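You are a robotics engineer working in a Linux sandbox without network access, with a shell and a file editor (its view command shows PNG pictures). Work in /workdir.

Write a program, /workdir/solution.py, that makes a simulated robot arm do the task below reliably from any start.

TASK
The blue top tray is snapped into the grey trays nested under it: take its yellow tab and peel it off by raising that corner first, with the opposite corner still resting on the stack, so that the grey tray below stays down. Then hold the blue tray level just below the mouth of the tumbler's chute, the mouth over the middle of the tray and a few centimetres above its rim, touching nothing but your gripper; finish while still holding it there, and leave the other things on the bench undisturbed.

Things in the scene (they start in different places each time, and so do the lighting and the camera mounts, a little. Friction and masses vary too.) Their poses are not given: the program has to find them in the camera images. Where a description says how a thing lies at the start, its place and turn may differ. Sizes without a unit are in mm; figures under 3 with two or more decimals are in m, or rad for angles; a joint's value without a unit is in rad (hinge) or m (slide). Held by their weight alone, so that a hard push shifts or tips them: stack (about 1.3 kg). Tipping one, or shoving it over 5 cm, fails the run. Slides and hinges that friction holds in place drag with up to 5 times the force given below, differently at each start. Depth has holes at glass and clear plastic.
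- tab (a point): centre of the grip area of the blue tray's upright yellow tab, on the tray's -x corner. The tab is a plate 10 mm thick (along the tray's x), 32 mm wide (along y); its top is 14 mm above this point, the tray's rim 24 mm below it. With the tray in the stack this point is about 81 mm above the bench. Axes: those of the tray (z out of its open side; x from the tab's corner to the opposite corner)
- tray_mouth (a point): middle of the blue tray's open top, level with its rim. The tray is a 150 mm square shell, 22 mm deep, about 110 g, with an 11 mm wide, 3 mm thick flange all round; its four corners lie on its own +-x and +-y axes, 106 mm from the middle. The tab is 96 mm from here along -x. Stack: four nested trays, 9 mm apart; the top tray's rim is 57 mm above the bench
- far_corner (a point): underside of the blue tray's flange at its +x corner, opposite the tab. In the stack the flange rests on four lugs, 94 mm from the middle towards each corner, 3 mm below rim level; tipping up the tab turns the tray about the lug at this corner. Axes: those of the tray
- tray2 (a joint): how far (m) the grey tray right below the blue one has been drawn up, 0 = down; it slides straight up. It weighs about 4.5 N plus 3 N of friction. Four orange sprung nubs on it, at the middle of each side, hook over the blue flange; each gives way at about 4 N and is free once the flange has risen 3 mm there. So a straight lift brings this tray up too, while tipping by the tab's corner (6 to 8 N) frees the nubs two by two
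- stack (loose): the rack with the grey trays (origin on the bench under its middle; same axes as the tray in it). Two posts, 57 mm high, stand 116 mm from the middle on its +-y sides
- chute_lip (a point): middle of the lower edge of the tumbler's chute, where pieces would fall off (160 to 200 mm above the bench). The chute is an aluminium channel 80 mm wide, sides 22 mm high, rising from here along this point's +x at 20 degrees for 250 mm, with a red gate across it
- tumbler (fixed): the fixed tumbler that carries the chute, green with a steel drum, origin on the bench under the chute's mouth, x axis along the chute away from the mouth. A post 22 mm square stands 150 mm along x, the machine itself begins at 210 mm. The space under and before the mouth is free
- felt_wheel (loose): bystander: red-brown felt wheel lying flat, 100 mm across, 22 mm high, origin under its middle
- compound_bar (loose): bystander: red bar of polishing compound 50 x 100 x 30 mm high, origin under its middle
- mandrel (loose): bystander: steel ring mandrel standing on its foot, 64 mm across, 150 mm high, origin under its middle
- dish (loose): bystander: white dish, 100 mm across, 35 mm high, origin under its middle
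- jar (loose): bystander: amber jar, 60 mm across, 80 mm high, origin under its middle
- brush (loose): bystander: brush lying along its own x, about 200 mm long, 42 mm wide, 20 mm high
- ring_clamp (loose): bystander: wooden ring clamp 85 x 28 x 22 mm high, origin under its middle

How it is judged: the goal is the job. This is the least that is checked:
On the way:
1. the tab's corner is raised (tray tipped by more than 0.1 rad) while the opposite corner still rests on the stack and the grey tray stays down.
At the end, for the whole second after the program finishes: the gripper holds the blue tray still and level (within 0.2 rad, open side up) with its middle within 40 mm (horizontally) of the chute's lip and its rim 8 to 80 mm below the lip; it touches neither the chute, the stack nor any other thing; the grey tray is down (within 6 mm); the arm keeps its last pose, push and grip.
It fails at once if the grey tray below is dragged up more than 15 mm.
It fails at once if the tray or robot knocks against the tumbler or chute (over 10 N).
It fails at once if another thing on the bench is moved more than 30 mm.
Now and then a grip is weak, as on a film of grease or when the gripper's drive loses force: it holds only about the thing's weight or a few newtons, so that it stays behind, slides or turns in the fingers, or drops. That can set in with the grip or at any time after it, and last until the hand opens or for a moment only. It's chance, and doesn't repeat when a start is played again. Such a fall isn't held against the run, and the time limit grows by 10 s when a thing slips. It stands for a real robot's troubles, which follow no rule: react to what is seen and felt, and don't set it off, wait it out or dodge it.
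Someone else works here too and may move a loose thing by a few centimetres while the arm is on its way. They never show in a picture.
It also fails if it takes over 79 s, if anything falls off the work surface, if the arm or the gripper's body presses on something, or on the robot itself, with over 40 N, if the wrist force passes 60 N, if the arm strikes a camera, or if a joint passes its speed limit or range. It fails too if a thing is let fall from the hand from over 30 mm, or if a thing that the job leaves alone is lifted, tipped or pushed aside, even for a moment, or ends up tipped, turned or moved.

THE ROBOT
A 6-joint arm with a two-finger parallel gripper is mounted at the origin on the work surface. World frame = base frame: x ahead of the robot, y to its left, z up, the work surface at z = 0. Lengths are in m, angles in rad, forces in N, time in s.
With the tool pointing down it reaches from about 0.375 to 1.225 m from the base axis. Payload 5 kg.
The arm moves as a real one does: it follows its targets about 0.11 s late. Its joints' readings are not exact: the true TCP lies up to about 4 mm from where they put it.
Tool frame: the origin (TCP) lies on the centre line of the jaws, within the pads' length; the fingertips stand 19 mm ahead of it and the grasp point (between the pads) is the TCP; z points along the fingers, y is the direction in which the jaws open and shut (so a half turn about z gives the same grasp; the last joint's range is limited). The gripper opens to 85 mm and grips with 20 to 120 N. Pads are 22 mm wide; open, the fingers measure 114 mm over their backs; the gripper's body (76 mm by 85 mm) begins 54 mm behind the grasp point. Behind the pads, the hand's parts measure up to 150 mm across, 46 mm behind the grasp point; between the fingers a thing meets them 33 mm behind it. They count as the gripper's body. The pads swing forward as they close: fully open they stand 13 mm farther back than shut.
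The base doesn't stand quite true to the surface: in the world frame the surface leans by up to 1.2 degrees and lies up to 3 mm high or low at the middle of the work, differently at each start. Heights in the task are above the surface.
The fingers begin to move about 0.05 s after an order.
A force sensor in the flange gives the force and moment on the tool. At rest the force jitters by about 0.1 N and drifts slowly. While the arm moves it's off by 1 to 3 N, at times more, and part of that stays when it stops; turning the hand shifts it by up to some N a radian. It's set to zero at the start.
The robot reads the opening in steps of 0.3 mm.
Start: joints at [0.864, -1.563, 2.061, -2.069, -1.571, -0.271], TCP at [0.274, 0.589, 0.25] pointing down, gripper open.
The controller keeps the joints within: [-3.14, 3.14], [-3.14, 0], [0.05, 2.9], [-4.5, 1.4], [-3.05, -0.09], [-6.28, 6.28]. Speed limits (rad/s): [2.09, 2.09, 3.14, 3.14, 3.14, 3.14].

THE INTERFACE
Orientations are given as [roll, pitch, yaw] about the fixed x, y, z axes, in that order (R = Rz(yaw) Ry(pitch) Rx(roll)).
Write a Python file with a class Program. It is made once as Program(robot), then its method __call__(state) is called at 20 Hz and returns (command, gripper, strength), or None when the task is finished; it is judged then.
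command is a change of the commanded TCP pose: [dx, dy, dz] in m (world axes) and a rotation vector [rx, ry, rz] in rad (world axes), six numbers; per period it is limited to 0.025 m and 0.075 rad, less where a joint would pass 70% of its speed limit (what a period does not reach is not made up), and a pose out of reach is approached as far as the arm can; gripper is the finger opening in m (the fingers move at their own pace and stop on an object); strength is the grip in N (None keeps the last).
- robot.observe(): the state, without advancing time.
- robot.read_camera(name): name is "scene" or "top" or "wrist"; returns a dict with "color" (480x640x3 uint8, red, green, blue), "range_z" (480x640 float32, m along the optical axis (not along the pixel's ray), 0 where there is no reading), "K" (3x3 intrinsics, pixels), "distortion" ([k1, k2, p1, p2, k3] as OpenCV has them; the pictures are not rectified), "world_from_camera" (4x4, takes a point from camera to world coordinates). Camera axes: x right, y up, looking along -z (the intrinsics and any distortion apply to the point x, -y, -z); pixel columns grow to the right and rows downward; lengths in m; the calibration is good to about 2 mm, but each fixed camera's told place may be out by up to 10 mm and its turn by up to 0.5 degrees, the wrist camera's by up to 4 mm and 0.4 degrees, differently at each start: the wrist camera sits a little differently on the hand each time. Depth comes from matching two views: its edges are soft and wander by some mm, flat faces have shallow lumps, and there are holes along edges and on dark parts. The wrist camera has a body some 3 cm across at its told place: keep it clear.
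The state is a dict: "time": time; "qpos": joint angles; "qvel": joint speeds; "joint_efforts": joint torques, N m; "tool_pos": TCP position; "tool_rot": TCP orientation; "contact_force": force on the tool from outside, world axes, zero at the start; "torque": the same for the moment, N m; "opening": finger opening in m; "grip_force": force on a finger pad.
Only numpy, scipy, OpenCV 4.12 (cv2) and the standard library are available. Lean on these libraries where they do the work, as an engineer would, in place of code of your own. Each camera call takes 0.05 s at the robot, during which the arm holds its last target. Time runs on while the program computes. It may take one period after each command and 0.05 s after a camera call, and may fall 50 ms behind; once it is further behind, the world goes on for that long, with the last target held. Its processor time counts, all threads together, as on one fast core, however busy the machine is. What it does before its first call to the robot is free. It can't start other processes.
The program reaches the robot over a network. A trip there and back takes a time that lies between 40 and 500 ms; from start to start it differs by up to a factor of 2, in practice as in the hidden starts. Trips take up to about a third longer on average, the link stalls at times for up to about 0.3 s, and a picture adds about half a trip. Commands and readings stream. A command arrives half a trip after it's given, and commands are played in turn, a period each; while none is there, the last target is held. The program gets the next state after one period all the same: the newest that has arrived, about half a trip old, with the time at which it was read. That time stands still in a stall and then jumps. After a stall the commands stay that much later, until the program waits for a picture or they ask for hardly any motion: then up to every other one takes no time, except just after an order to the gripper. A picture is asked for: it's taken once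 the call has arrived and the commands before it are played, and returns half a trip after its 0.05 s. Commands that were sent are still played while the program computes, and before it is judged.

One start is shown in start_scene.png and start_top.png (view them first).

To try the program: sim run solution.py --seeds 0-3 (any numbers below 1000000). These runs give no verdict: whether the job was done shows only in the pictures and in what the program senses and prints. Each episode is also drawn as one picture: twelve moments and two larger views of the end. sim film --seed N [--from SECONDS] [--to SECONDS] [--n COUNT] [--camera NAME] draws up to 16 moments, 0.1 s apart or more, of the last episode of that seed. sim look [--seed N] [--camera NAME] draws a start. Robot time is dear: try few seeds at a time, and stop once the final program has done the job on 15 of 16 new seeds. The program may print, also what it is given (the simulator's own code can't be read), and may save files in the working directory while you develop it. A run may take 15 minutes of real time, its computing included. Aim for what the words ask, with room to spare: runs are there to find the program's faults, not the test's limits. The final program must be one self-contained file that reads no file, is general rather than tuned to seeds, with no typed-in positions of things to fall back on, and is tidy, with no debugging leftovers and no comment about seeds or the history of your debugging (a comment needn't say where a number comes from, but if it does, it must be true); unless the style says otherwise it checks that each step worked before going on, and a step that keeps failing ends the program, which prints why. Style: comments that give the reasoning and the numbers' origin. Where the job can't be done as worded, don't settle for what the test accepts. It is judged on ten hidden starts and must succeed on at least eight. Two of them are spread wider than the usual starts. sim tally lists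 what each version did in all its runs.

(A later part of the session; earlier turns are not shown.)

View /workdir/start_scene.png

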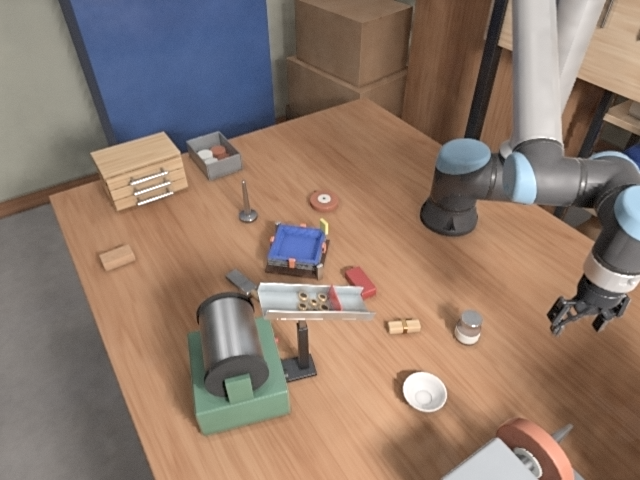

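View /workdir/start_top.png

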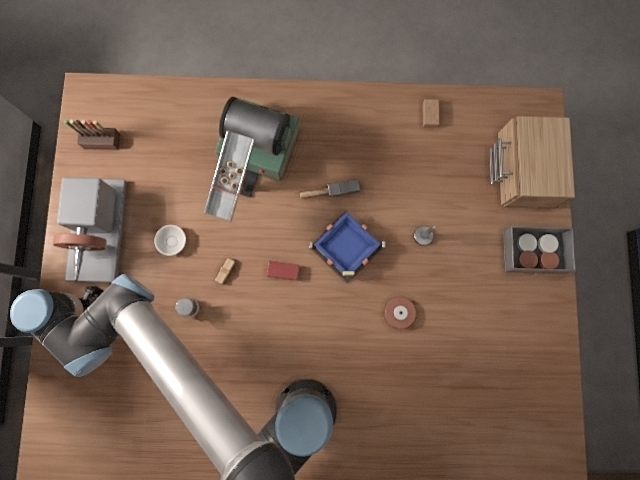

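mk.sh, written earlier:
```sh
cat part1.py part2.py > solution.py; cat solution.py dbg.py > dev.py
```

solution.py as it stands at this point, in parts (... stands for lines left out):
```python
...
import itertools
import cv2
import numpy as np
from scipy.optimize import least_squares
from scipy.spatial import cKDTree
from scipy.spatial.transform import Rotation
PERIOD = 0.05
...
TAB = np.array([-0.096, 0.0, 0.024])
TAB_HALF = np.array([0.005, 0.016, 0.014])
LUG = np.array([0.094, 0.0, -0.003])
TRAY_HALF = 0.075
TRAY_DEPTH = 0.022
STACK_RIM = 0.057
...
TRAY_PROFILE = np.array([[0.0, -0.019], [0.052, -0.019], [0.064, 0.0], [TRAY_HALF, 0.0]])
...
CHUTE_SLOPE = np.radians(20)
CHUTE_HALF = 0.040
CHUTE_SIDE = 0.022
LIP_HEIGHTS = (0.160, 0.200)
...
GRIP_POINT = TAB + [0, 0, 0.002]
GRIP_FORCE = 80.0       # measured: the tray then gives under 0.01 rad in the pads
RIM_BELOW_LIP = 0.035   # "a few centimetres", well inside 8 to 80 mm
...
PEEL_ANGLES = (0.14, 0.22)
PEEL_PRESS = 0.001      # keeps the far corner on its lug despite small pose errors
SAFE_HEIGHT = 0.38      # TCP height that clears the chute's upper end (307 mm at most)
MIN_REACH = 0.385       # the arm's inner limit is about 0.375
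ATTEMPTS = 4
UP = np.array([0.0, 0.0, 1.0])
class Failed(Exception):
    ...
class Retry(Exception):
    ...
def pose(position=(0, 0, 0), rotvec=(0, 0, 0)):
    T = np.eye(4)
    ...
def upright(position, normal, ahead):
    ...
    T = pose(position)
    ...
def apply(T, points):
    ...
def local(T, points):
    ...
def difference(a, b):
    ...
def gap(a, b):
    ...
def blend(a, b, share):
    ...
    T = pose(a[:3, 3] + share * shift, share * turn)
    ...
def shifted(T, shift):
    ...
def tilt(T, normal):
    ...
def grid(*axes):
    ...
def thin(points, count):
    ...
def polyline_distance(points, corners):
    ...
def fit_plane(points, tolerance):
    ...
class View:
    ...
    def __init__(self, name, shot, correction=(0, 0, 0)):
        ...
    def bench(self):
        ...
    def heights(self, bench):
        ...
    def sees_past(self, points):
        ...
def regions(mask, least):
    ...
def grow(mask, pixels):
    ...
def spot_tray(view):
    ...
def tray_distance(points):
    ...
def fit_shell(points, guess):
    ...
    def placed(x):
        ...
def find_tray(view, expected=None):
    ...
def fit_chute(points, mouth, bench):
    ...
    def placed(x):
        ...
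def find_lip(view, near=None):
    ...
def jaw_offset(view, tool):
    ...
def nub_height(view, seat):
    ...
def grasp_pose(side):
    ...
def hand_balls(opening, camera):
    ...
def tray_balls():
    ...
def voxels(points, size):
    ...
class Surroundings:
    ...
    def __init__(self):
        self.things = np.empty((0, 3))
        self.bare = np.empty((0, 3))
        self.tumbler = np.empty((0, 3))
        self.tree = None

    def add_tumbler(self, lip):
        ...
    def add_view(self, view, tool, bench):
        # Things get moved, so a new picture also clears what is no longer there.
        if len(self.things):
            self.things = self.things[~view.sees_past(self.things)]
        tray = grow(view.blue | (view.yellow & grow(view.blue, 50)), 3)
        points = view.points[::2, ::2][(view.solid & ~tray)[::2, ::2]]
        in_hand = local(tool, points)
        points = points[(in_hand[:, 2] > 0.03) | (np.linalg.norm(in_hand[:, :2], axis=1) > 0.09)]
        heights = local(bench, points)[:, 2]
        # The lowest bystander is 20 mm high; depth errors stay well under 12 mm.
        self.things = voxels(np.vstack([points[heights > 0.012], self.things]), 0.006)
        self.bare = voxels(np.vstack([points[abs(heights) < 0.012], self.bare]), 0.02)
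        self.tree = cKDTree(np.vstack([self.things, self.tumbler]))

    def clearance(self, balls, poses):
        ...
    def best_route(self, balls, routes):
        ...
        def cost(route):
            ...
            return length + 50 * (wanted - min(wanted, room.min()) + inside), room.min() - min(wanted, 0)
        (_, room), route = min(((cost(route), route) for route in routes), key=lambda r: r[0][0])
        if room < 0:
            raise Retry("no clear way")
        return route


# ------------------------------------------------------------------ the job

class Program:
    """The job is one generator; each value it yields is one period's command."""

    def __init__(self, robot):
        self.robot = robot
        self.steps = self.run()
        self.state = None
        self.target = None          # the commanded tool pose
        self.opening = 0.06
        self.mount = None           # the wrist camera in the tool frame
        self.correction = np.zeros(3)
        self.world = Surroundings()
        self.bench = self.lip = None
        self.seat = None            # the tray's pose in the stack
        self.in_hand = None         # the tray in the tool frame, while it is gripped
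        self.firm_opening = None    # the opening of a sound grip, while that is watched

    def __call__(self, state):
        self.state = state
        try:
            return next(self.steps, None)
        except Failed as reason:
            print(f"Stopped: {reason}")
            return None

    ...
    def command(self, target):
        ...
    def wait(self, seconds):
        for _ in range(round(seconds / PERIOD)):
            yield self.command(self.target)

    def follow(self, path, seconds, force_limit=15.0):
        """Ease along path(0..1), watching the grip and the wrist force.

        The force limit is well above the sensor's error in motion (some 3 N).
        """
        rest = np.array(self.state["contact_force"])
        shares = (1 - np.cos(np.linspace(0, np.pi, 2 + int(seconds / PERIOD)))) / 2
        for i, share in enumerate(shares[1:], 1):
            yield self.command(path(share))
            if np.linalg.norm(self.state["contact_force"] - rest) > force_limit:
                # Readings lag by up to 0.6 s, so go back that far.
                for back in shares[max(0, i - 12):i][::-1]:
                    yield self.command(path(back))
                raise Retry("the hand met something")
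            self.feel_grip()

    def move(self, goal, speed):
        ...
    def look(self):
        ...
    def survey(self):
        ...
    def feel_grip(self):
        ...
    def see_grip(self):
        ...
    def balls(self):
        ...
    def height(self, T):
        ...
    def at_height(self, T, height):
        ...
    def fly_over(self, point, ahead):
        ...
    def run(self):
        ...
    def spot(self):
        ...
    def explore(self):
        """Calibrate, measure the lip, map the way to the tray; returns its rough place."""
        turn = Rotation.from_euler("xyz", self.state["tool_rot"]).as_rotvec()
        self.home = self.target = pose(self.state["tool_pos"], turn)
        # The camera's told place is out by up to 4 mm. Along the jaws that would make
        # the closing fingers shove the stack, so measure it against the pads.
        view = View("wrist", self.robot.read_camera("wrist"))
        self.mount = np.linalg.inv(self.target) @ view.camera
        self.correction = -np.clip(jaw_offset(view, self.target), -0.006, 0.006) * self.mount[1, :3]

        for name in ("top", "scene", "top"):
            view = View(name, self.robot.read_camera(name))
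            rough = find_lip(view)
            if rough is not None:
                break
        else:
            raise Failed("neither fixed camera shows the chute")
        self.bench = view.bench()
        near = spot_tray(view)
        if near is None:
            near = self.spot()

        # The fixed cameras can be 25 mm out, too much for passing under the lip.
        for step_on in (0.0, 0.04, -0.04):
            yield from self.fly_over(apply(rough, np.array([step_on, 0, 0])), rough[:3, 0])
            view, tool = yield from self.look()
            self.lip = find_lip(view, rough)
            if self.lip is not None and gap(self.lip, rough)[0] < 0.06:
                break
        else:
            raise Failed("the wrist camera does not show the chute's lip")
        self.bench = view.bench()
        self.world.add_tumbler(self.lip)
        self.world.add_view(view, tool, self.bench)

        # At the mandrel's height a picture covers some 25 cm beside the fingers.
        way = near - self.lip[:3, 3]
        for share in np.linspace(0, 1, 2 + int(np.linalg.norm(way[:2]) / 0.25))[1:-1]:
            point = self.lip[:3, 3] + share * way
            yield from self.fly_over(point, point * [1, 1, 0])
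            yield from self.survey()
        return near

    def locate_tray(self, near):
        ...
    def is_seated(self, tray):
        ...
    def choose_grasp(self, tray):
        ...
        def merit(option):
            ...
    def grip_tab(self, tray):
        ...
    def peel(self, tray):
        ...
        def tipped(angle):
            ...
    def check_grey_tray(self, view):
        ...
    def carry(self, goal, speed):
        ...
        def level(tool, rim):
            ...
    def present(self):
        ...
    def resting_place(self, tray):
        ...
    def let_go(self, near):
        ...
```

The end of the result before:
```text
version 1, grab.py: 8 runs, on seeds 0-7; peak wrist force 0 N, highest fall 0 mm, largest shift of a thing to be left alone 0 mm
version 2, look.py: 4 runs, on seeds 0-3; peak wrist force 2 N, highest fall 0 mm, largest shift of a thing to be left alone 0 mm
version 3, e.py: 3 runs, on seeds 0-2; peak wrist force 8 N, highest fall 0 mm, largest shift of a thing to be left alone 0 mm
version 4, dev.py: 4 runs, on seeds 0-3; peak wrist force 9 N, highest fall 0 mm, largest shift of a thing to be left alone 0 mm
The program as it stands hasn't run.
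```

```bash
cd /workdir; python3 - <<'E'
s=open('part2.py').read()
s=s.replace('''        The force limit is well above the sensor's error in motion (some 3 N).
        """
        rest = np.array(self.state["contact_force"])
''','''        The force limit is well above the sensor's error in motion (some 3 N), and is
        widened for the shift in the reading that turning the hand causes.
        """
        rest = np.array(self.state["contact_force"])
        force_limit += 8.0 * gap(path(0), path(1))[1]
''')
s=s.replace("except Failed as reason:","except (Failed, Retry) as reason:")
s=s.replace("        self.bench = self.lip = None\n","        self.home = self.bench = self.lip = None\n")
s=s.replace("        self.in_hand = None         # the tray in","        self.nubs = None            # the nubs' height over that, with the grey tray down\n        self.in_hand = None         # the tray in")
open('part2.py','w').write(s)
s=open('dbg.py').read()
s+='''    def fly_over(s,p,a):
        yield from _P.fly_over(s,p,a)
        if s.lip is None:
            yield from s.wait(.5);print('   free-air force over lip',np.round(s.state['contact_force'],1))
'''
open('dbg.py','w').write(s)
E
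sh mk.sh; sim run dev.py --seeds 0;  sim run dev.py --seeds 4-13
```

```text
seed 0: ran (24.92 s, 0.57 s of it while the program computed)
  peaks (forces smoothed over 0.04 s; joint_speed as a share of its limit): {'wrist_N': 8.69, 'joint_speed': 0.47}
  printed:
       free-air force over lip [-10.3  -2.5  -0.3]
       7.4 tray [534.1, -242.0, 55.6, 1.0, 0.7, -9.6] lip [586.1, 224.2, 190.5, 0.8, 0.3, 32.0]
      route 0 room min 0.060 start 0.060 end 0.060
       13.2 gripped [538.2, -244.7, 56.1, 1.0, 0.6, -9.2] side 1 nubs 0.006927727819272308 [-6.1 -0.1  4.5]
       15.5 held [0.9, 0.6, 0.6, -0.1, -0.4, 0.1] tilt 0.131 lugdz 0.4 nub 0.4 [-7.8 -0.1  4.7]
       18.0 held [0.7, 0.8, -0.6, 0.0, 0.2, 0.1] tilt 0.222 lugdz 32.9 nub 0.3 [-3.1  0.3 -0.4]
      route 0 room min 0.014 start 0.014 end 0.023
       21.9 held [0.3, 1.3, -0.6, -0.0, 0.3, 0.4] tilt 0.005 lugdz 89.4 nub None [-9.5 -3.1  0.1]
       23.0 held [0.4, 1.1, -0.6, 0.0, 0.2, 0.0] tilt 0.004 lugdz 89.6 nub None [-9.8 -3.4 -0.8]
    Done: rim 36 mm below the lip, middle 1 mm from it, tilt 0.017 rad
seed 0 drawn, picture: /workdir/pics/film_20_0.png
1 run
seed 4: ran (23.88 s, 0.51 s of it while the program computed)
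  peaks (forces smoothed over 0.04 s; joint_speed as a share of its limit): {'wrist_N': 8.94, 'joint_speed': 0.47}
  printed:
       free-air force over lip [-0.   0.6 -0.2]
       7.1 tray [615.8, -145.0, 58.6, -0.4, 0.9, -33.6] lip [607.5, 228.2, 169.3, -0.5, 1.1, -16.5]
      route 0 room min 0.060 start 0.060 end 0.060
       12.9 gripped [617.9, -146.4, 55.8, -0.6, 1.0, -32.8] side 1 nubs 0.006601052341548251 [-1.6  0.4  3.9]
       15.1 held [-0.2, 1.1, 0.8, -0.1, -0.7, 0.2] tilt 0.128 lugdz 1.1 nub 0.8 [-4.1  2.9  5.2]
       17.6 held [-0.5, 1.2, -0.4, -0.0, 0.1, 0.1] tilt 0.222 lugdz 33.5 nub 1.6 [ 0.5 -0.4 -0.8]
      route 0 room min 0.013 start 0.013 end 0.024
       21.1 held [-0.3, 1.3, -0.3, -0.0, -0.0, 0.2] tilt 0.000 lugdz 77.5 nub None [ 0.5 -0.3 -0.8]
       22.0 held [-0.4, 1.4, -0.4, 0.0, 0.1, 0.4] tilt 0.001 lugdz 77.4 nub None [ 0.9 -1.  -0.7]
    Done: rim 35 mm below the lip, middle 1 mm from it, tilt 0.023 rad
seed 5: ran (23.7 s, 0.7 s of it while the program computed)
  peaks (forces smoothed over 0.04 s; joint_speed as a share of its limit): {'wrist_N': 8.76, 'joint_speed': 0.4}
  printed:
       free-air force over lip [-0.6  0.1 -0.2]
       7.9 tray [547.6, 98.3, 55.3, 0.9, 0.8, -28.1] lip [637.6, -173.6, 165.3, 1.3, 0.5, -13.1]
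      route 0 room min 0.060 start 0.060 end 0.060
       13.3 gripped [550.9, 96.3, 54.6, 0.9, 0.9, -27.9] side 1 nubs 0.006816116903252232 [-3.  -0.2  6.4]
       15.5 held [0.9, 0.3, 0.8, -0.1, -0.6, 0.2] tilt 0.131 lugdz 0.7 nub 0.4 [-4.2  1.3  4.5]
       17.8 held [0.5, 0.3, -0.1, -0.0, -0.0, -0.2] tilt 0.221 lugdz 33.8 nub 0.7 [ 2.1 -1.2 -1.5]
      route 0 room min 0.016 start 0.016 end 0.026
       21.0 held [0.0, 1.1, -0.2, 0.0, 0.0, 0.1] tilt 0.000 lugdz 81.8 nub None [-0.6 -1.6 -0.4]
       22.0 held [0.0, 1.3, -0.1, -0.0, -0.0, 0.3] tilt 0.000 lugdz 81.9 nub None [-1.1 -1.3 -0.7]
    Done: rim 35 mm below the lip, middle 1 mm from it, tilt 0.024 rad
seed 6: ran (24.33 s, 0.61 s of it while the program computed)
  peaks (forces smoothed over 0.04 s; joint_speed as a share of its limit): {'wrist_N': 7.87, 'joint_speed': 0.35}
  printed:
       free-air force over lip [-2.3  1.   0. ]
       7.1 tray [551.5, -139.4, 61.0, -0.0, 1.2, -18.1] lip [608.2, 228.3, 169.0, 0.0, 1.4, -8.5]
      route 0 room min 0.060 start 0.060 end 0.060
       13.1 gripped [554.8, -140.3, 60.0, 0.1, 1.3, -17.4] side 1 nubs 0.006878673871312705 [-4.5 -0.6  5.2]
       15.4 held [0.4, 0.5, 0.7, -0.1, -0.6, -0.0] tilt 0.129 lugdz 0.6 nub 0.3 [-6.5  1.   3.9]
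       17.9 held [0.3, 0.6, -0.4, -0.0, 0.1, -0.1] tilt 0.220 lugdz 33.1 nub 0.7 [-1.5 -0.6 -1.2]
      route 0 room min 0.010 start 0.010 end 0.028
       21.4 held [-0.0, 0.9, -0.4, 0.0, 0.1, 0.3] tilt 0.002 lugdz 71.0 nub None [-0.8  0.9 -0.7]
       22.4 held [-0.1, 1.1, -0.4, 0.0, 0.1, 0.3] tilt 0.002 lugdz 71.0 nub None [-1.9 -0.  -1.4]
    Done: rim 36 mm below the lip, middle 1 mm from it, tilt 0.027 rad
seed 7: ran (25.29 s, 0.72 s of it while the program computed)
  peaks (forces smoothed over 0.04 s; joint_speed as a share of its limit): {'wrist_N': 7.63, 'joint_speed': 0.39}
  printed:
       free-air force over lip [-0.8  1.2  0.1]
       8.5 tray [603.2, 257.3, 63.5, 0.8, -0.2, -15.5] lip [661.7, -189.6, 185.0, 1.1, 0.0, -18.4]
      route 0 room min 0.060 start 0.060 end 0.060
       14.1 gripped [604.9, 257.8, 63.1, 0.8, 0.1, -14.6] side 1 nubs 0.006785211470321744 [-2.6 -1.5  4.9]
       16.4 held [0.5, 0.7, 0.8, -0.1, -0.6, 0.2] tilt 0.131 lugdz 0.7 nub 0.5 [-4.4  0.9  2.8]
       18.8 held [0.5, 0.9, -0.1, -0.0, -0.0, 0.3] tilt 0.221 lugdz 33.7 nub 0.6 [ 0.5  0.4 -2. ]
      route 0 room min 0.016 start 0.016 end 0.026
       22.6 held [0.3, 1.1, -0.1, -0.0, -0.1, 0.4] tilt 0.001 lugdz 93.2 nub None [ 0.7  0.4 -0.7]
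       23.6 held [0.2, 1.1, -0.1, 0.0, 0.0, 0.1] tilt 0.001 lugdz 93.0 nub None [ 0.1  0.7 -1. ]
    Done: rim 35 mm below the lip, middle 1 mm from it, tilt 0.020 rad
seed 8: ran (25.17 s, 0.85 s of it while the program computed)
  peaks (forces smoothed over 0.04 s; joint_speed as a share of its limit): {'wrist_N': 6.8, 'joint_speed': 0.45}
  printed:
       free-air force over lip [ 1.4 -0.2 -0.1]
       7.1 tray [583.7, -155.0, 57.0, 0.2, 0.5, 14.1] lip [605.2, 244.1, 200.6, -0.3, 0.6, -19.5]
      route 0 room min 0.060 start 0.060 end 0.060
       13.0 gripped [584.9, -156.3, 57.0, 0.3, 0.3, 14.4] side 1 nubs 0.006860227727966522 [ 4.9 -0.7  3.6]
       15.3 held [0.3, -0.0, 0.7, 0.0, -0.5, 0.1] tilt 0.125 lugdz 0.6 nub 0.1 [ 1.8 -1.1  2.7]
       17.7 held [0.4, -0.1, -0.0, -0.0, -0.1, 0.1] tilt 0.212 lugdz 34.0 nub 0.2 [ 5.9  0.2 -1.2]
      route 2 room min 0.004 start 0.018 end 0.007
       22.4 held [0.4, -0.7, -0.0, 0.1, -0.1, -0.6] tilt 0.002 lugdz 107.1 nub None [ 0.6  2.2 -1.1]
       23.3 held [0.4, -0.3, 0.0, 0.1, -0.1, -0.4] tilt 0.001 lugdz 107.1 nub None [-1.7  0.6 -0.7]
    Done: rim 35 mm below the lip, middle 1 mm from it, tilt 0.010 rad
seed 9: ran (26.14 s, 1.38 s of it while the program computed)
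  peaks (forces smoothed over 0.04 s; joint_speed as a share of its limit): {'wrist_N': 7.9, 'joint_speed': 0.38}
  printed:
       free-air force over lip [-0.3  2.8 -0.2]
       9.4 tray [553.4, 319.8, 53.0, 0.3, 1.2, 27.1] lip [662.0, -168.6, 192.3, 0.3, 0.9, 6.2]
      route 0 room min 0.060 start 0.060 end 0.060
       14.8 gripped [556.8, 318.6, 53.1, 0.5, 1.2, 27.6] side 1 nubs 0.006844870765964879 [-2.8  0.6  4.9]
       17.0 held [0.8, 0.6, 0.7, 0.0, -0.5, -0.0] tilt 0.137 lugdz 0.5 nub 0.3 [-4.7  0.5  2.4]
       19.4 held [0.6, 0.9, -0.2, -0.0, -0.0, 0.3] tilt 0.226 lugdz 33.7 nub 0.3 [-0.7  3.4 -2.2]
      route 0 room min 0.015 start 0.015 end 0.024
       23.6 held [0.1, 1.2, -0.2, 0.1, -0.1, -0.0] tilt 0.002 lugdz 106.3 nub None [-0.   2.5 -0.2]
       24.4 held [0.3, 1.3, -0.2, 0.1, -0.0, 0.0] tilt 0.001 lugdz 106.1 nub None [-0.4  2.3 -1.2]
    Done: rim 35 mm below the lip, middle 1 mm from it, tilt 0.018 rad
seed 10: ran (25.14 s, 1.34 s of it while the program computed)
  peaks (forces smoothed over 0.04 s; joint_speed as a share of its limit): {'wrist_N': 8.66, 'joint_speed': 0.44}
  printed:
       free-air force over lip [-0.1 -2.5 -0.1]
       8.2 tray [552.4, -299.8, 55.0, 0.6, 1.2, -10.3] lip [595.9, 111.8, 175.9, 1.2, 0.8, 32.9]
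      route 0 room min 0.060 start 0.060 end 0.060
       14.1 gripped [555.3, -302.1, 53.3, 0.6, 1.2, -9.7] side 1 nubs 0.006846407998181958 [-1.3 -1.4  3.1]
       16.4 held [0.3, 0.7, 0.5, -0.0, -0.4, 0.5] tilt 0.128 lugdz 0.5 nub 0.4 [-5.2 -0.3  5.1]
       18.9 held [-0.2, 0.5, -0.5, 0.0, 0.1, 0.1] tilt 0.219 lugdz 33.3 nub 0.9 [-0.6 -0.2 -1.5]
      route 0 room min 0.014 start 0.014 end 0.029
       22.3 held [-0.4, 0.9, -0.4, 0.0, 0.1, -0.0] tilt 0.002 lugdz 81.1 nub None [ 0.8 -3.1  0.1]
       23.3 held [-0.2, 0.6, -0.5, -0.0, 0.2, -0.1] tilt 0.004 lugdz 80.8 nub None [ 0.7 -3.3 -0.7]
    Done: rim 36 mm below the lip, middle 1 mm from it, tilt 0.028 rad
seed 11: ran (28.07 s, 1.29 s of it while the program computed)
  peaks (forces smoothed over 0.04 s; joint_speed as a share of its limit): {'wrist_N': 6.93, 'joint_speed': 0.49}
  printed:
       free-air force over lip [-1.2  0.1  0. ]
       9.0 tray [473.1, -320.3, 53.9, -0.0, -0.7, -17.5] lip [536.3, 257.8, 169.7, -0.3, -0.5, -36.8]
      route 0 room min 0.060 start 0.060 end 0.060
       14.8 gripped [474.4, -321.9, 54.4, 0.0, -0.7, -16.7] side 1 nubs 0.00685862384054249 [-1.7 -0.3  4.2]
       17.1 held [0.9, 0.3, 0.7, -0.0, -0.5, -0.1] tilt 0.125 lugdz 0.4 nub 0.1 [-3.4  0.9  1.9]
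       19.5 held [0.9, 0.5, 0.2, -0.0, -0.3, 0.0] tilt 0.210 lugdz 34.1 nub 0.4 [ 1.5 -0.6 -1.3]
      route 1 room min 0.017 start 0.017 end 0.024
       25.3 held [0.5, 0.9, 0.2, 0.0, -0.3, -0.0] tilt 0.005 lugdz 81.5 nub None [-1.9 -1.  -1.4]
       26.2 held [0.5, 0.9, 0.2, 0.1, -0.2, 0.0] tilt 0.004 lugdz 81.3 nub None [-1.3  0.5 -0.4]
    Done: rim 35 mm below the lip, middle 1 mm from it, tilt 0.013 rad
seed 12: ran (25.47 s, 0.46 s of it while the program computed)
  peaks (forces smoothed over 0.04 s; joint_speed as a share of its limit): {'wrist_N': 8.43, 'joint_speed': 0.5}
  printed:
       free-air force over lip [-0.3 -0.1  0.2]
       8.1 tray [553.9, 197.3, 61.1, -0.4, -0.5, -26.4] lip [473.4, -179.9, 174.8, -0.1, -0.4, -6.4]
      route 0 room min 0.060 start 0.060 end 0.060
       14.0 gripped [557.9, 196.8, 58.6, -0.3, -0.3, -26.2] side 1 nubs 0.0068840670534236455 [-2.7  0.3  5.1]
       16.3 held [0.0, 0.0, 0.8, -0.0, -0.6, -0.0] tilt 0.132 lugdz 0.8 nub 0.5 [-6.2  2.6  5.2]
       18.8 held [-0.2, 0.0, -0.5, 0.0, 0.1, 0.3] tilt 0.224 lugdz 33.2 nub 1.0 [-0.3  0.6 -0.5]
      route 0 room min 0.014 start 0.014 end 0.024
       22.6 held [-0.4, 0.1, -0.4, -0.0, 0.1, -0.1] tilt 0.001 lugdz 78.4 nub None [ 0.2 -1.  -1. ]
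       23.6 held [-0.6, 0.3, -0.5, 0.0, 0.2, -0.1] tilt 0.003 lugdz 78.2 nub None [-0.6 -0.3 -0.8]
    Done: rim 36 mm below the lip, middle 1 mm from it, tilt 0.004 rad
seed 13: ran (39.12 s, 0.78 s of it while the program computed)
  peaks (forces smoothed over 0.04 s; joint_speed as a share of its limit): {'wrist_N': 7.54, 'joint_speed': 0.39}
  printed:
       free-air force over lip [0.3 0.4 0.1]
       8.4 tray [527.1, 265.7, 59.7, 0.7, 0.8, -0.1] lip [645.0, -169.1, 190.5, 0.6, 0.9, -14.4]
      route 0 room min 0.060 start 0.060 end 0.060
       14.5 gripped [529.4, 263.9, 59.1, 0.6, 0.9, 0.9] side 1 nubs 0.006841823822173195 [-1.3 -3.2  4.9]
    At 16.8 s: the tray slid in the fingers
       17.5 tray at [533.0, 264.0, 59.4, 0.6, 0.9, 1.1] place [529.5, 263.8, 67.1, 0.6, 0.9, 0.9] 0.008432 36.04296927689575
       21.0 tray [531.0, 265.6, 59.6, 0.6, 1.0, 1.1] lip [645.0, -169.1, 190.5, 0.6, 0.9, -14.4]
      route 0 room min 0.057 start 0.060 end 0.058
       26.9 gripped [533.3, 263.9, 59.0, 0.7, 0.9, 1.5] side 1 nubs 0.006841823822173195 [-2.8 -3.4  6.4]
       29.2 held [0.5, 0.4, 0.9, 0.0, -0.6, 0.1] tilt 0.132 lugdz 0.9 nub 0.4 [-2.7 -2.2  3.2]
       31.6 held [0.5, 0.5, 0.1, -0.0, -0.0, 0.1] tilt 0.224 lugdz 34.0 nub 0.8 [ 2.  -2.3 -0.4]
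      route 15 room min 0.013 start 0.013 end 0.025
       36.2 held [0.4, 0.7, 0.1, 0.1, -0.1, 0.3] tilt 0.002 lugdz 103.3 nub None [ 0.3 -1.4 -1. ]
       37.3 held [0.2, 0.5, 0.1, 0.1, -0.1, 0.0] tilt 0.002 lugdz 103.3 nub None [ 0.5 -0.1 -1.7]
    Done: rim 35 mm below the lip, middle 1 mm from it, tilt 0.018 rad
seed 4 drawn, picture: /workdir/pics/film_30_4.png
seed 5 drawn, picture: /workdir/pics/film_30_5.png
seed 6 drawn, picture: /workdir/pics/film_30_6.png
seed 7 drawn, picture: /workdir/pics/film_30_7.png
seed 8 drawn, picture: /workdir/pics/film_30_8.png
seed 9 drawn, picture: /workdir/pics/film_30_9.png
seed 10 drawn, picture: /workdir/pics/film_30_10.png
seed 11 drawn, picture: /workdir/pics/film_30_11.png
seed 12 drawn, picture: /workdir/pics/film_30_12.png
seed 13 drawn, picture: /workdir/pics/film_30_13.png
10 run
```

View /workdir/pics/film_30_8.png

```bash
cd /workdir; cat >> dbg.py <<'E'
    def present(s):
        import pickle,time
        if DUMP: pickle.dump((s.world.things,s.world.tumbler,s.world.bare,s.lip,s.bench,s.in_hand,s.target,s.mount),open('data/map_%d_%d.pkl'%(s.lip[0,3]*1000,s.lip[1,3]*1000),'wb'))
        yield from _P.present(s)
DUMP=True
E
sh mk.sh; sim run dev.py --seeds 8 | grep -E "route|Done"; sim run dev.py --seeds 13 | grep -E "route|Done|At"; ls data
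```

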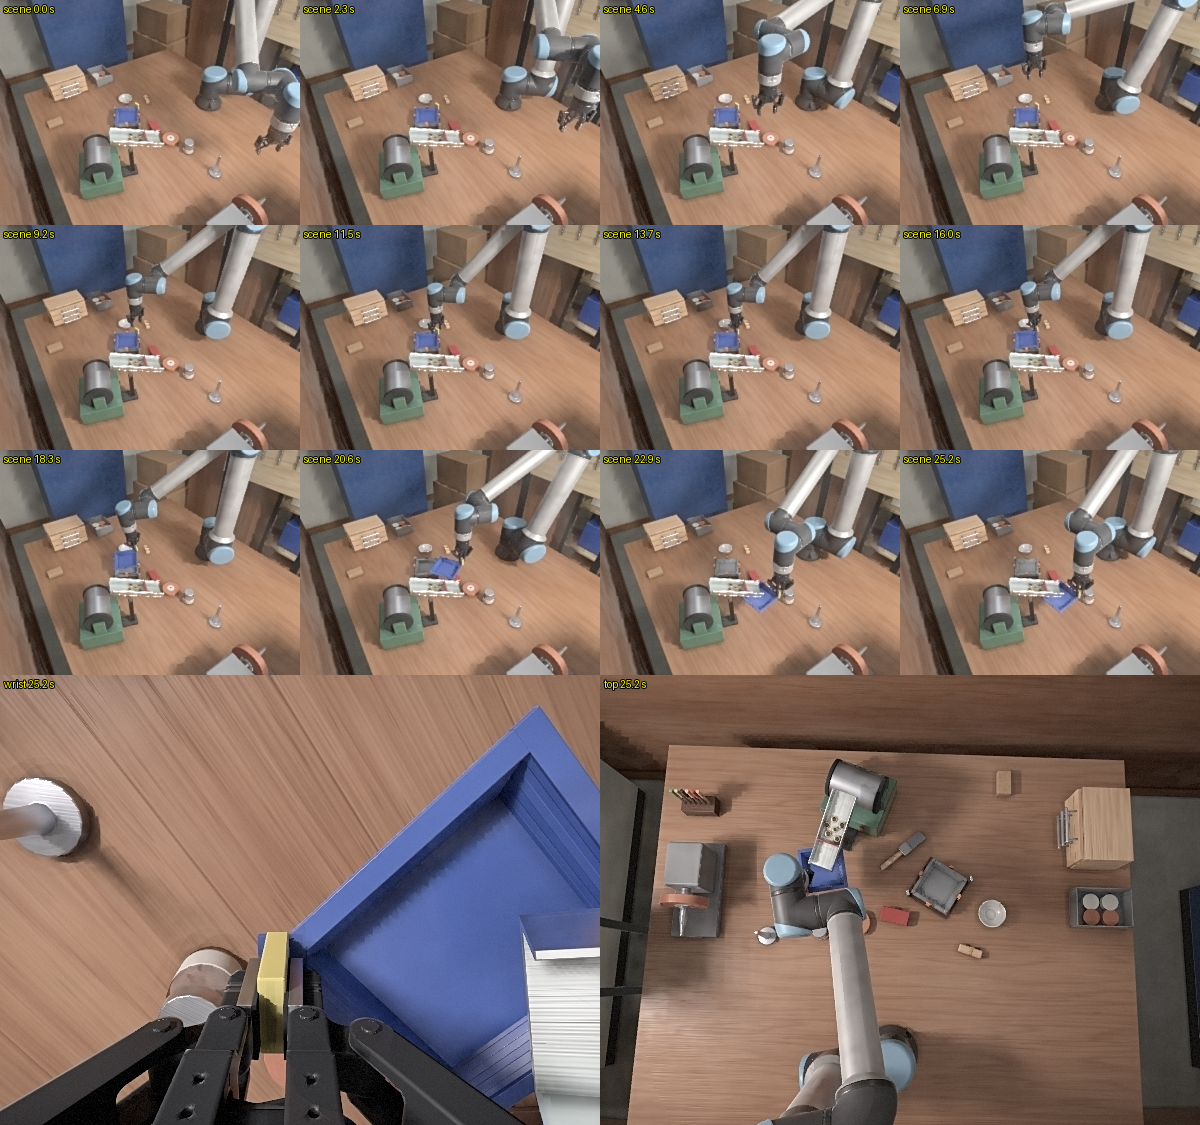

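```text
      route 0 room min 0.060 start 0.060 end 0.060
      route 0 room min 0.015 start 0.015 end 0.029
    Done: rim 35 mm below the lip, middle 0 mm from it, tilt 0.008 rad
      route 0 room min 0.060 start 0.060 end 0.060
      route 0 room min 0.014 start 0.014 end 0.028
    Done: rim 35 mm below the lip, middle 1 mm from it, tilt 0.017 rad
g_1799225389132489528.pkl
g_1799225389365281141.pkl
g_1799225389379886048.pkl
g_1799225389931377531.pkl
g_1799225398322163883.pkl
g_1799225399628320865.pkl
g_1799225399677297638.pkl
g_1799225401290177536.pkl
map_605_243.pkl
map_644_-168.pkl
w_1799225516923583836.pkl
w_1799225517021051852.pkl
w_1799225518228705839.pkl
```

```bash
cd /workdir; cat > vm.py <<'E'
from solution import *
import pickle,glob
o=[]
for f in sorted(glob.glob('data/map_*'))[:3]:
    th,tu,bare,lip,bench,ih,tg,m=pickle.load(open(f,'rb'))
    n=cKDTree(th).query_ball_point(th,.012,return_length=True)
    im=np.full((900,800,3),255,np.uint8)
    for p in bare: cv2.circle(im,(int(400-p[1]*750),int(600-(p[0]-.2)*750)),1,(200,200,200),-1)
    for i in np.argsort(th[:,2]):
        p=th[i];c=cv2.applyColorMap(np.uint8([[np.clip(p[2]/.3*255,0,255)]]),cv2.COLORMAP_TURBO)[0,0].tolist()
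        for q in ((int(400-p[1]*750),int(600-(p[0]-.2)*750)),(int(400-p[1]*750),int(890-p[2]*750))):
            cv2.circle(im,q,2 if n[i]>=5 else 4,c if n[i]>=5 else (255,0,255),-1)
    o.append(im)
cv2.imwrite('pics/m.png',np.hstack(o))
E
python3 vm.py
```

View /workdir/pics/m.png

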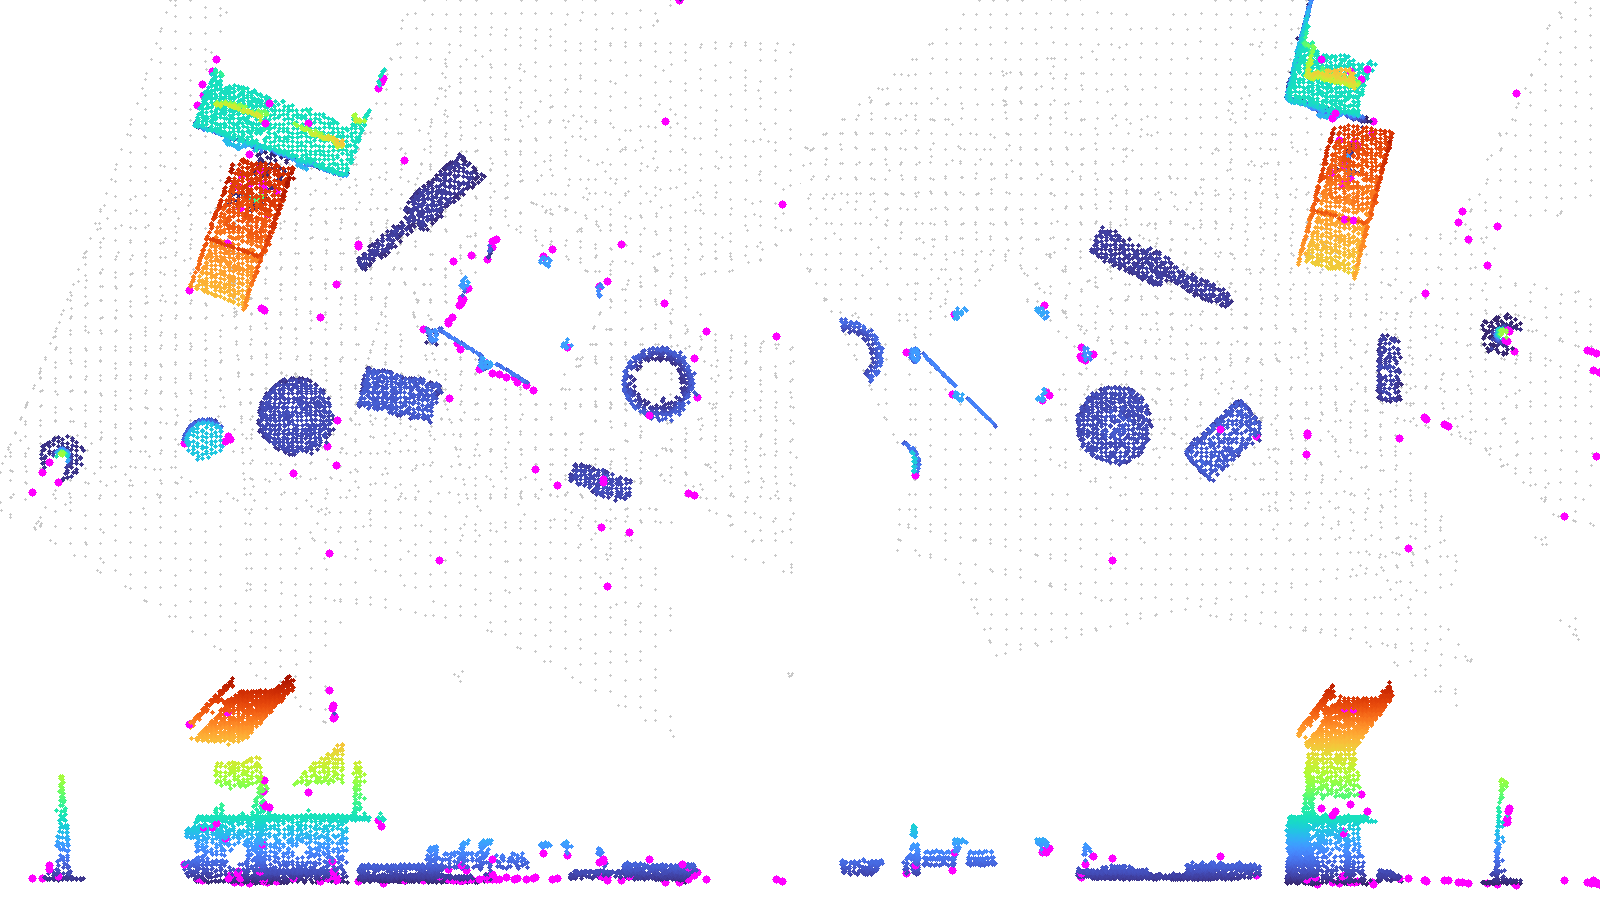

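```bash
cd /workdir; python3 - <<'E'
s=open('part2.py').read()
a=s.index("        # The lowest bystander is 20");b=s.index("# ------------------------------------------------------------------ the job")
s=s[:a]+'''        # The lowest bystander is 20 mm high. Stray depth readings have few neighbours.
        raised = voxels(points[heights > 0.012], 0.006)
        raised = raised[cKDTree(raised).query_ball_point(raised, 0.012, return_length=True) >= 5]
        self.things = voxels(np.vstack([raised, self.things]), 0.006)
        self.bare = voxels(np.vstack([points[abs(heights) < 0.012], self.bare]), 0.02)
        everything = np.vstack([self.things, self.tumbler])
        self.all = cKDTree(everything)
        # Over 100 mm stand only the mandrel and the machines.
        self.tall = cKDTree(everything[local(bench, everything)[:, 2] > 0.1])

    def clearance(self, balls, poses, tall_only=False):
        """Free space around the balls at each pose; more than 50 mm counts as 50 mm."""
        centres = np.array([apply(T, balls[:, :3]) for T in poses])
        tree = self.tall if tall_only else self.all
        distances = tree.query(centres, distance_upper_bound=0.05 + balls[:, 3].max())[0]
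        return np.minimum((distances - balls[:, 3]).min(1), 0.05)

    def best_route(self, balls, routes):
        """The shortest of the routes (lists of tool poses) that leaves good room."""
        best, least = None, np.inf
        for route in routes:
            poses, strides = [route[0]], [0.0]
            for a, b in itertools.pairwise(route):
                distance, angle = gap(a, b)
                span = distance + 0.2 * angle     # the tray's far corner is 0.2 m out
                count = int(np.ceil(span / 0.02))
                poses += [blend(a, b, (i + 1) / count) for i in range(count)]
                strides += [span / count for _ in range(count)]
            cost = sum(strides)
            if cost > least:
                continue
            # The ends are given, so the way between need be no better than they are.
            room = self.clearance(balls, poses)
            ends = min(room[0], room[-1])
            if room.min() < min(0.005, ends - 0.003):
                continue
            reach = np.array([np.linalg.norm(T[:2, 3]) for T in poses])
            # A centimetre short of 15 mm of room, or of reach, weighs as 0.5 m of detour.
            cost += 50 * max(0, min(0.015, ends) - room.min())
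            cost += 50 * max(0, min(MIN_REACH, reach[0], reach[-1]) - reach.min())
            # Tall things get a wide berth, as they may have been moved since: passing
            # one at 20 mm for 0.1 m weighs about as much as 0.35 m of detour.
            cost += 4000 * np.dot(strides, (0.05 - self.clearance(balls, poses, True)) ** 2)
            if cost < least:
                best, least = route, cost
        if best is None:
            raise Retry("no clear way")
        return best


'''+s[b:]
s=s.replace("        self.tree = None\n","        self.all = self.tall = None\n")
s=s.replace('''        # The fixed cameras can be 25 mm out''','''        # At the mandrel's height a wrist picture covers some 15 cm to either side. Start
        # beyond the left end of the tray's way, which is where the arm comes from.
        point = max(near, rough[:3, 3], key=lambda end: end[1]) + [0, 0.15, 0]
        yield from self.fly_over(point, point * [1, 1, 0])
        view, tool = yield from self.look()
        self.world.add_view(view, tool, view.bench())

        # The fixed cameras can be 25 mm out''')
s=s.replace("        # At the mandrel's height a picture covers some 25 cm beside the fingers.\n","")
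open('part2.py','w').write(s)
s=open('dbg.py').read()
a=s.index("    def fly_over");s=s[:a]+'''    def locate_tray(s,near):
        T=yield from _P.locate_tray(s,near);print('   off guess by',np.round((T[:3,3]-near)*1000));return T
    def carry(s,goal,speed):
        s.gl=goal;s.d0=gap(s.target,goal)[0]
        yield from _P.carry(s,goal,speed)
    fired=0;gl=None
    def __call__(s,st):
        r=_P.__call__(s,st)
        if r and MODE=='drop' and s.gl is not None and s.fired<5 and (s.fired or gap(s.target,s.gl)[0]<=AT*s.d0+.001):
            s.fired+=1;return r[0],.016,r[2]
        return r
    def feel_grip(s):
        if MODE=='alarm' and s.gl is not None and not s.fired and gap(s.target,s.gl)[0]<=AT*s.d0+.001:
            s.fired=1;raise Retry('fake alarm')
        _P.feel_grip(s)
MODE,AT=None,0
'''
open('dbg.py','w').write(s)
E
cat >> mk.sh <<'E'
[ -n "$1" ] && echo "MODE,AT='$1',$2" >> dev.py; true
E
sh mk.sh alarm 0; sim run dev.py --seeds 0-1;  sh mk.sh drop 0.5; sim run dev.py --seeds 2-3
```

```text
seed 0: ran (49.53 s, 1.13 s of it while the program computed)
  peaks (forces smoothed over 0.04 s; joint_speed as a share of its limit): {'wrist_N': 9.17, 'joint_speed': 0.5}
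  printed:
       off guess by [-9.  5.  3.]
       7.8 tray [534.1, -242.0, 55.7, 1.1, 0.8, -9.6] lip [586.4, 224.6, 190.6, 0.8, 0.3, 31.9]
      route 0 room min 0.050 start 0.050 end 0.050
       13.7 gripped [538.0, -244.6, 56.2, 0.9, 0.7, -9.4] side 1 nubs 0.006926138809262574 [-6.9  0.5  5.3]
       16.0 held [0.9, 0.1, 0.5, 0.0, -0.5, 0.0] tilt 0.130 lugdz 0.3 nub 0.3 [-7.8  1.2  4.8]
       18.5 held [0.6, 0.2, -0.7, 0.0, 0.3, -0.3] tilt 0.224 lugdz 32.7 nub 0.2 [-3.4  0.2 -0.6]
      route 2 room min 0.017 start 0.017 end 0.026
    At 22.1 s: fake alarm
       22.4 tray at [585.7, 224.8, 154.8, 0.9, 0.5, 32.1] place [538.1, -244.7, 64.2, 0.9, 0.7, -9.4] 0.008704 78.44099521636963
      route 0 room min 0.026 start 0.027 end 0.030
       27.2 tray at [537.6, -245.1, 115.5, 0.8, 0.7, -9.7] place [538.1, -244.7, 64.2, 0.9, 0.7, -9.4] 0.008704 78.3895754814148
       28.7 tray at [538.2, -244.6, 64.8, 1.0, 0.6, -9.2] place [538.1, -244.7, 64.2, 0.9, 0.7, -9.4] 0.008704 78.37495923042297
       off guess by [-3.  3. -1.]
       32.1 tray [534.8, -241.9, 64.3, 1.0, 0.8, -9.1] lip [586.4, 224.6, 190.6, 0.8, 0.3, 31.9]
      route 0 room min 0.050 start 0.050 end 0.050
       38.0 gripped [538.7, -244.9, 64.9, 1.0, 0.8, -9.1] side 1 nubs 0.006926138809262574 [-5.5 -0.1  4.4]
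       40.2 held [0.5, 0.3, -1.2, -0.0, 0.2, -0.1] tilt 0.146 lugdz 5.8 nub 0.3 [-3.2  0.4 -1.1]
       42.7 held [0.6, 0.5, -1.1, -0.0, 0.1, 0.2] tilt 0.224 lugdz 40.8 nub 0.1 [-2.9 -0.  -0.1]
      route 2 room min 0.025 start 0.025 end 0.026
       46.6 held [0.5, 0.9, -1.1, -0.0, 0.1, 0.5] tilt 0.002 lugdz 89.5 nub None [-9.4 -1.7 -0.3]
       47.6 held [0.6, 0.7, -1.1, 0.0, 0.2, 0.1] tilt 0.003 lugdz 89.3 nub None [-10.   -3.2  -0.9]
    Done: rim 36 mm below the lip, middle 1 mm from it, tilt 0.016 rad
seed 1: ran (38.67 s, 0.97 s of it while the program computed)
  peaks (forces smoothed over 0.04 s; joint_speed as a share of its limit): {'wrist_N': 9.16, 'joint_speed': 0.49}
  printed:
       off guess by [  4. -16.  17.]
       6.4 tray [595.5, 149.0, 53.4, -0.4, 1.4, -9.3] lip [610.9, -76.8, 183.1, 0.2, 1.3, 0.4]
      route 0 room min 0.050 start 0.050 end 0.050
       11.7 gripped [598.3, 149.1, 53.9, -0.2, 1.6, -8.3] side 1 nubs 0.006909845143912505 [-0.8 -0.7  5.1]
       13.9 held [1.4, 0.8, 0.7, -0.1, -0.7, 0.1] tilt 0.133 lugdz 0.7 nub 0.3 [-3.   1.4  3.1]
       16.3 held [0.9, 1.1, -0.4, 0.0, 0.0, 0.1] tilt 0.225 lugdz 33.3 nub 0.3 [ 2.6  1.4 -2.8]
      route 3 room min 0.016 start 0.016 end 0.023
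    At 19.1 s: fake alarm
       19.3 tray at [610.6, -75.0, 147.6, 0.2, 1.3, 1.0] place [610.6, -195.0, 22.7, 0.2, 1.3, 1.0] 0.008704 78.37807059288025
      route 0 room min 0.023 start 0.024 end 0.050
       21.8 tray at [610.6, -195.2, 72.6, 0.3, 1.3, 0.6] place [610.6, -195.2, 22.4, 0.2, 1.3, 0.6] 0.008704 78.35792899131775
       23.2 tray at [610.5, -195.0, 22.3, 0.2, 1.4, 0.6] place [610.5, -195.0, 22.4, 0.2, 1.3, 0.6] 0.008704 78.34612727165222
       off guess by [-4.  2. -4.]
       26.5 tray [606.9, -192.9, 18.6, 0.3, 1.5, 0.5] lip [610.9, -76.8, 183.1, 0.2, 1.3, 0.4]
      route 0 room min 0.050 start 0.050 end 0.050
       33.0 gripped [611.3, -194.8, 19.6, 0.3, 1.4, 1.5] side 1 nubs 0.006909845143912505 [1.2 3.2 3. ]
       34.3 held [0.9, 2.2, -0.8, 0.0, 0.1, 0.3] tilt 0.004 lugdz 49.3 nub None [ 1.8  2.5 -0.4]
      route 0 room min 0.023 start 0.050 end 0.023
       36.1 held [0.7, 2.3, -0.7, 0.1, 0.1, 0.4] tilt 0.002 lugdz 94.1 nub None [ 1.1  2.9 -1.3]
       36.9 held [0.7, 2.1, -0.7, 0.1, 0.1, 0.2] tilt 0.002 lugdz 94.1 nub None [ 1.6  2.4 -0.8]
    Done: rim 36 mm below the lip, middle 2 mm from it, tilt 0.025 rad
seed 0 drawn, picture: /workdir/pics/film_34_0.png
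seed 1 drawn, picture: /workdir/pics/film_34_1.png
2 run
seed 2: ran (39.88 s, 1.28 s of it while the program computed)
  peaks (forces smoothed over 0.04 s; joint_speed as a share of its limit): {'wrist_N': 7.3, 'joint_speed': 0.4}
  printed:
       off guess by [-15.   5.  14.]
       8.0 tray [531.9, -244.0, 52.1, 0.9, 0.4, -32.7] lip [671.7, 147.2, 196.3, 0.9, 0.2, -14.2]
      route 0 room min 0.050 start 0.050 end 0.050
       13.9 gripped [532.2, -245.2, 51.8, 1.1, 0.4, -32.0] side 1 nubs 0.0067909125368168875 [-2.8 -0.2  5.3]
       16.1 held [0.7, 0.3, 0.8, -0.1, -0.6, 0.0] tilt 0.128 lugdz 0.6 nub 0.4 [-4.7  1.5  2.9]
       18.5 held [0.6, 0.6, 0.1, -0.1, -0.1, 0.2] tilt 0.216 lugdz 33.8 nub 0.6 [ 0.5  0.3 -3. ]
      route 2 room min 0.016 start 0.016 end 0.026
    At 21.0 s: the fingers lost their hold on the tab
       21.2 tray at [576.1, 26.8, 35.0, -10.9, -4.6, -11.6] place [576.1, 146.8, 25.1, 0.9, 0.2, -11.5] 0.014688 0.0
      route 0 room min -0.009 start -0.009 end 0.038
       off guess by [2. 1. 1.]
       27.6 tray [577.1, 28.0, 35.4, -10.9, -4.5, -11.5] lip [671.7, 147.2, 196.3, 0.9, 0.2, -14.2]
      route 0 room min 0.050 start 0.050 end 0.050
       33.6 gripped [577.7, 26.2, 35.5, -11.0, -4.5, -11.0] side 1 nubs 0.0067909125368168875 [-0.6  1.3  1.4]
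       34.8 held [0.6, 0.6, -0.2, 0.1, -0.2, -0.2] tilt 0.222 lugdz 56.0 nub None [ 0.3  0.4 -1.2]
      route 2 room min 0.026 start 0.050 end 0.026
       37.1 held [0.3, 0.9, -0.2, 0.1, -0.1, -0.1] tilt 0.002 lugdz 100.7 nub None [ 2.2  1.2 -1. ]
       38.0 held [0.5, 0.9, -0.2, 0.1, -0.1, -0.1] tilt 0.002 lugdz 100.8 nub None [-0.2  0.3 -0.7]
    Done: rim 35 mm below the lip, middle 1 mm from it, tilt 0.017 rad
seed 3: ran (37.28 s, 0.74 s of it while the program computed)
  peaks (forces smoothed over 0.04 s; joint_speed as a share of its limit): {'wrist_N': 8.34, 'joint_speed': 0.51}
  printed:
       off guess by [-11.  11.  16.]
       8.5 tray [541.9, 190.6, 57.9, 0.1, -0.6, 22.8] lip [576.0, -231.5, 188.7, 0.7, -0.6, -9.6]
      route 0 room min 0.050 start 0.050 end 0.050
       13.9 gripped [545.4, 190.6, 56.9, 0.1, -0.6, 22.9] side 1 nubs 0.006892989669058888 [-4.1 -1.4  4.6]
       16.2 held [0.6, 0.3, 0.6, 0.0, -0.6, -0.1] tilt 0.134 lugdz 0.6 nub 0.3 [-5.6 -2.5  3.2]
       18.6 held [0.6, 0.6, -0.6, -0.0, 0.1, 0.6] tilt 0.227 lugdz 33.0 nub 0.4 [-1.1  0.6 -1.6]
      route 3 room min 0.014 start 0.014 end 0.025
    At 20.7 s: the fingers lost their hold on the tab
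       20.9 tray at [566.9, -104.2, 25.1, 4.1, -1.7, 20.8] place [596.9, -134.2, 26.6, 0.3, -0.9, 20.8] 0.014688 0.0
      route 0 room min -0.008 start -0.008 end 0.046
       off guess by [-1.  1.  1.]
       25.9 tray [566.7, -105.2, 26.1, 3.8, -1.7, 21.1] lip [576.0, -231.5, 188.7, 0.7, -0.6, -9.6]
      route 0 room min 0.050 start 0.050 end 0.050
       31.4 gripped [570.1, -106.3, 25.9, 3.8, -2.0, 21.5] side 1 nubs 0.006892989669058888 [-2.3  0.6  2.4]
       32.8 held [0.1, 0.6, -0.6, 0.0, 0.2, 0.1] tilt 0.064 lugdz 53.4 nub None [-1.6  1.  -0.9]
      route 0 room min 0.024 start 0.050 end 0.026
       34.7 held [0.1, 0.7, -0.6, 0.0, 0.2, 0.1] tilt 0.004 lugdz 97.8 nub None [-0.3 -0.3 -2.2]
       35.6 held [0.1, 0.6, -0.6, 0.1, 0.3, 0.3] tilt 0.005 lugdz 97.8 nub None [-0.4  0.6 -1.8]
    Done: rim 36 mm below the lip, middle 1 mm from it, tilt 0.016 rad
seed 2 drawn, picture: /workdir/pics/film_36_2.png
seed 3 drawn, picture: /workdir/pics/film_36_3.png
2 run
```

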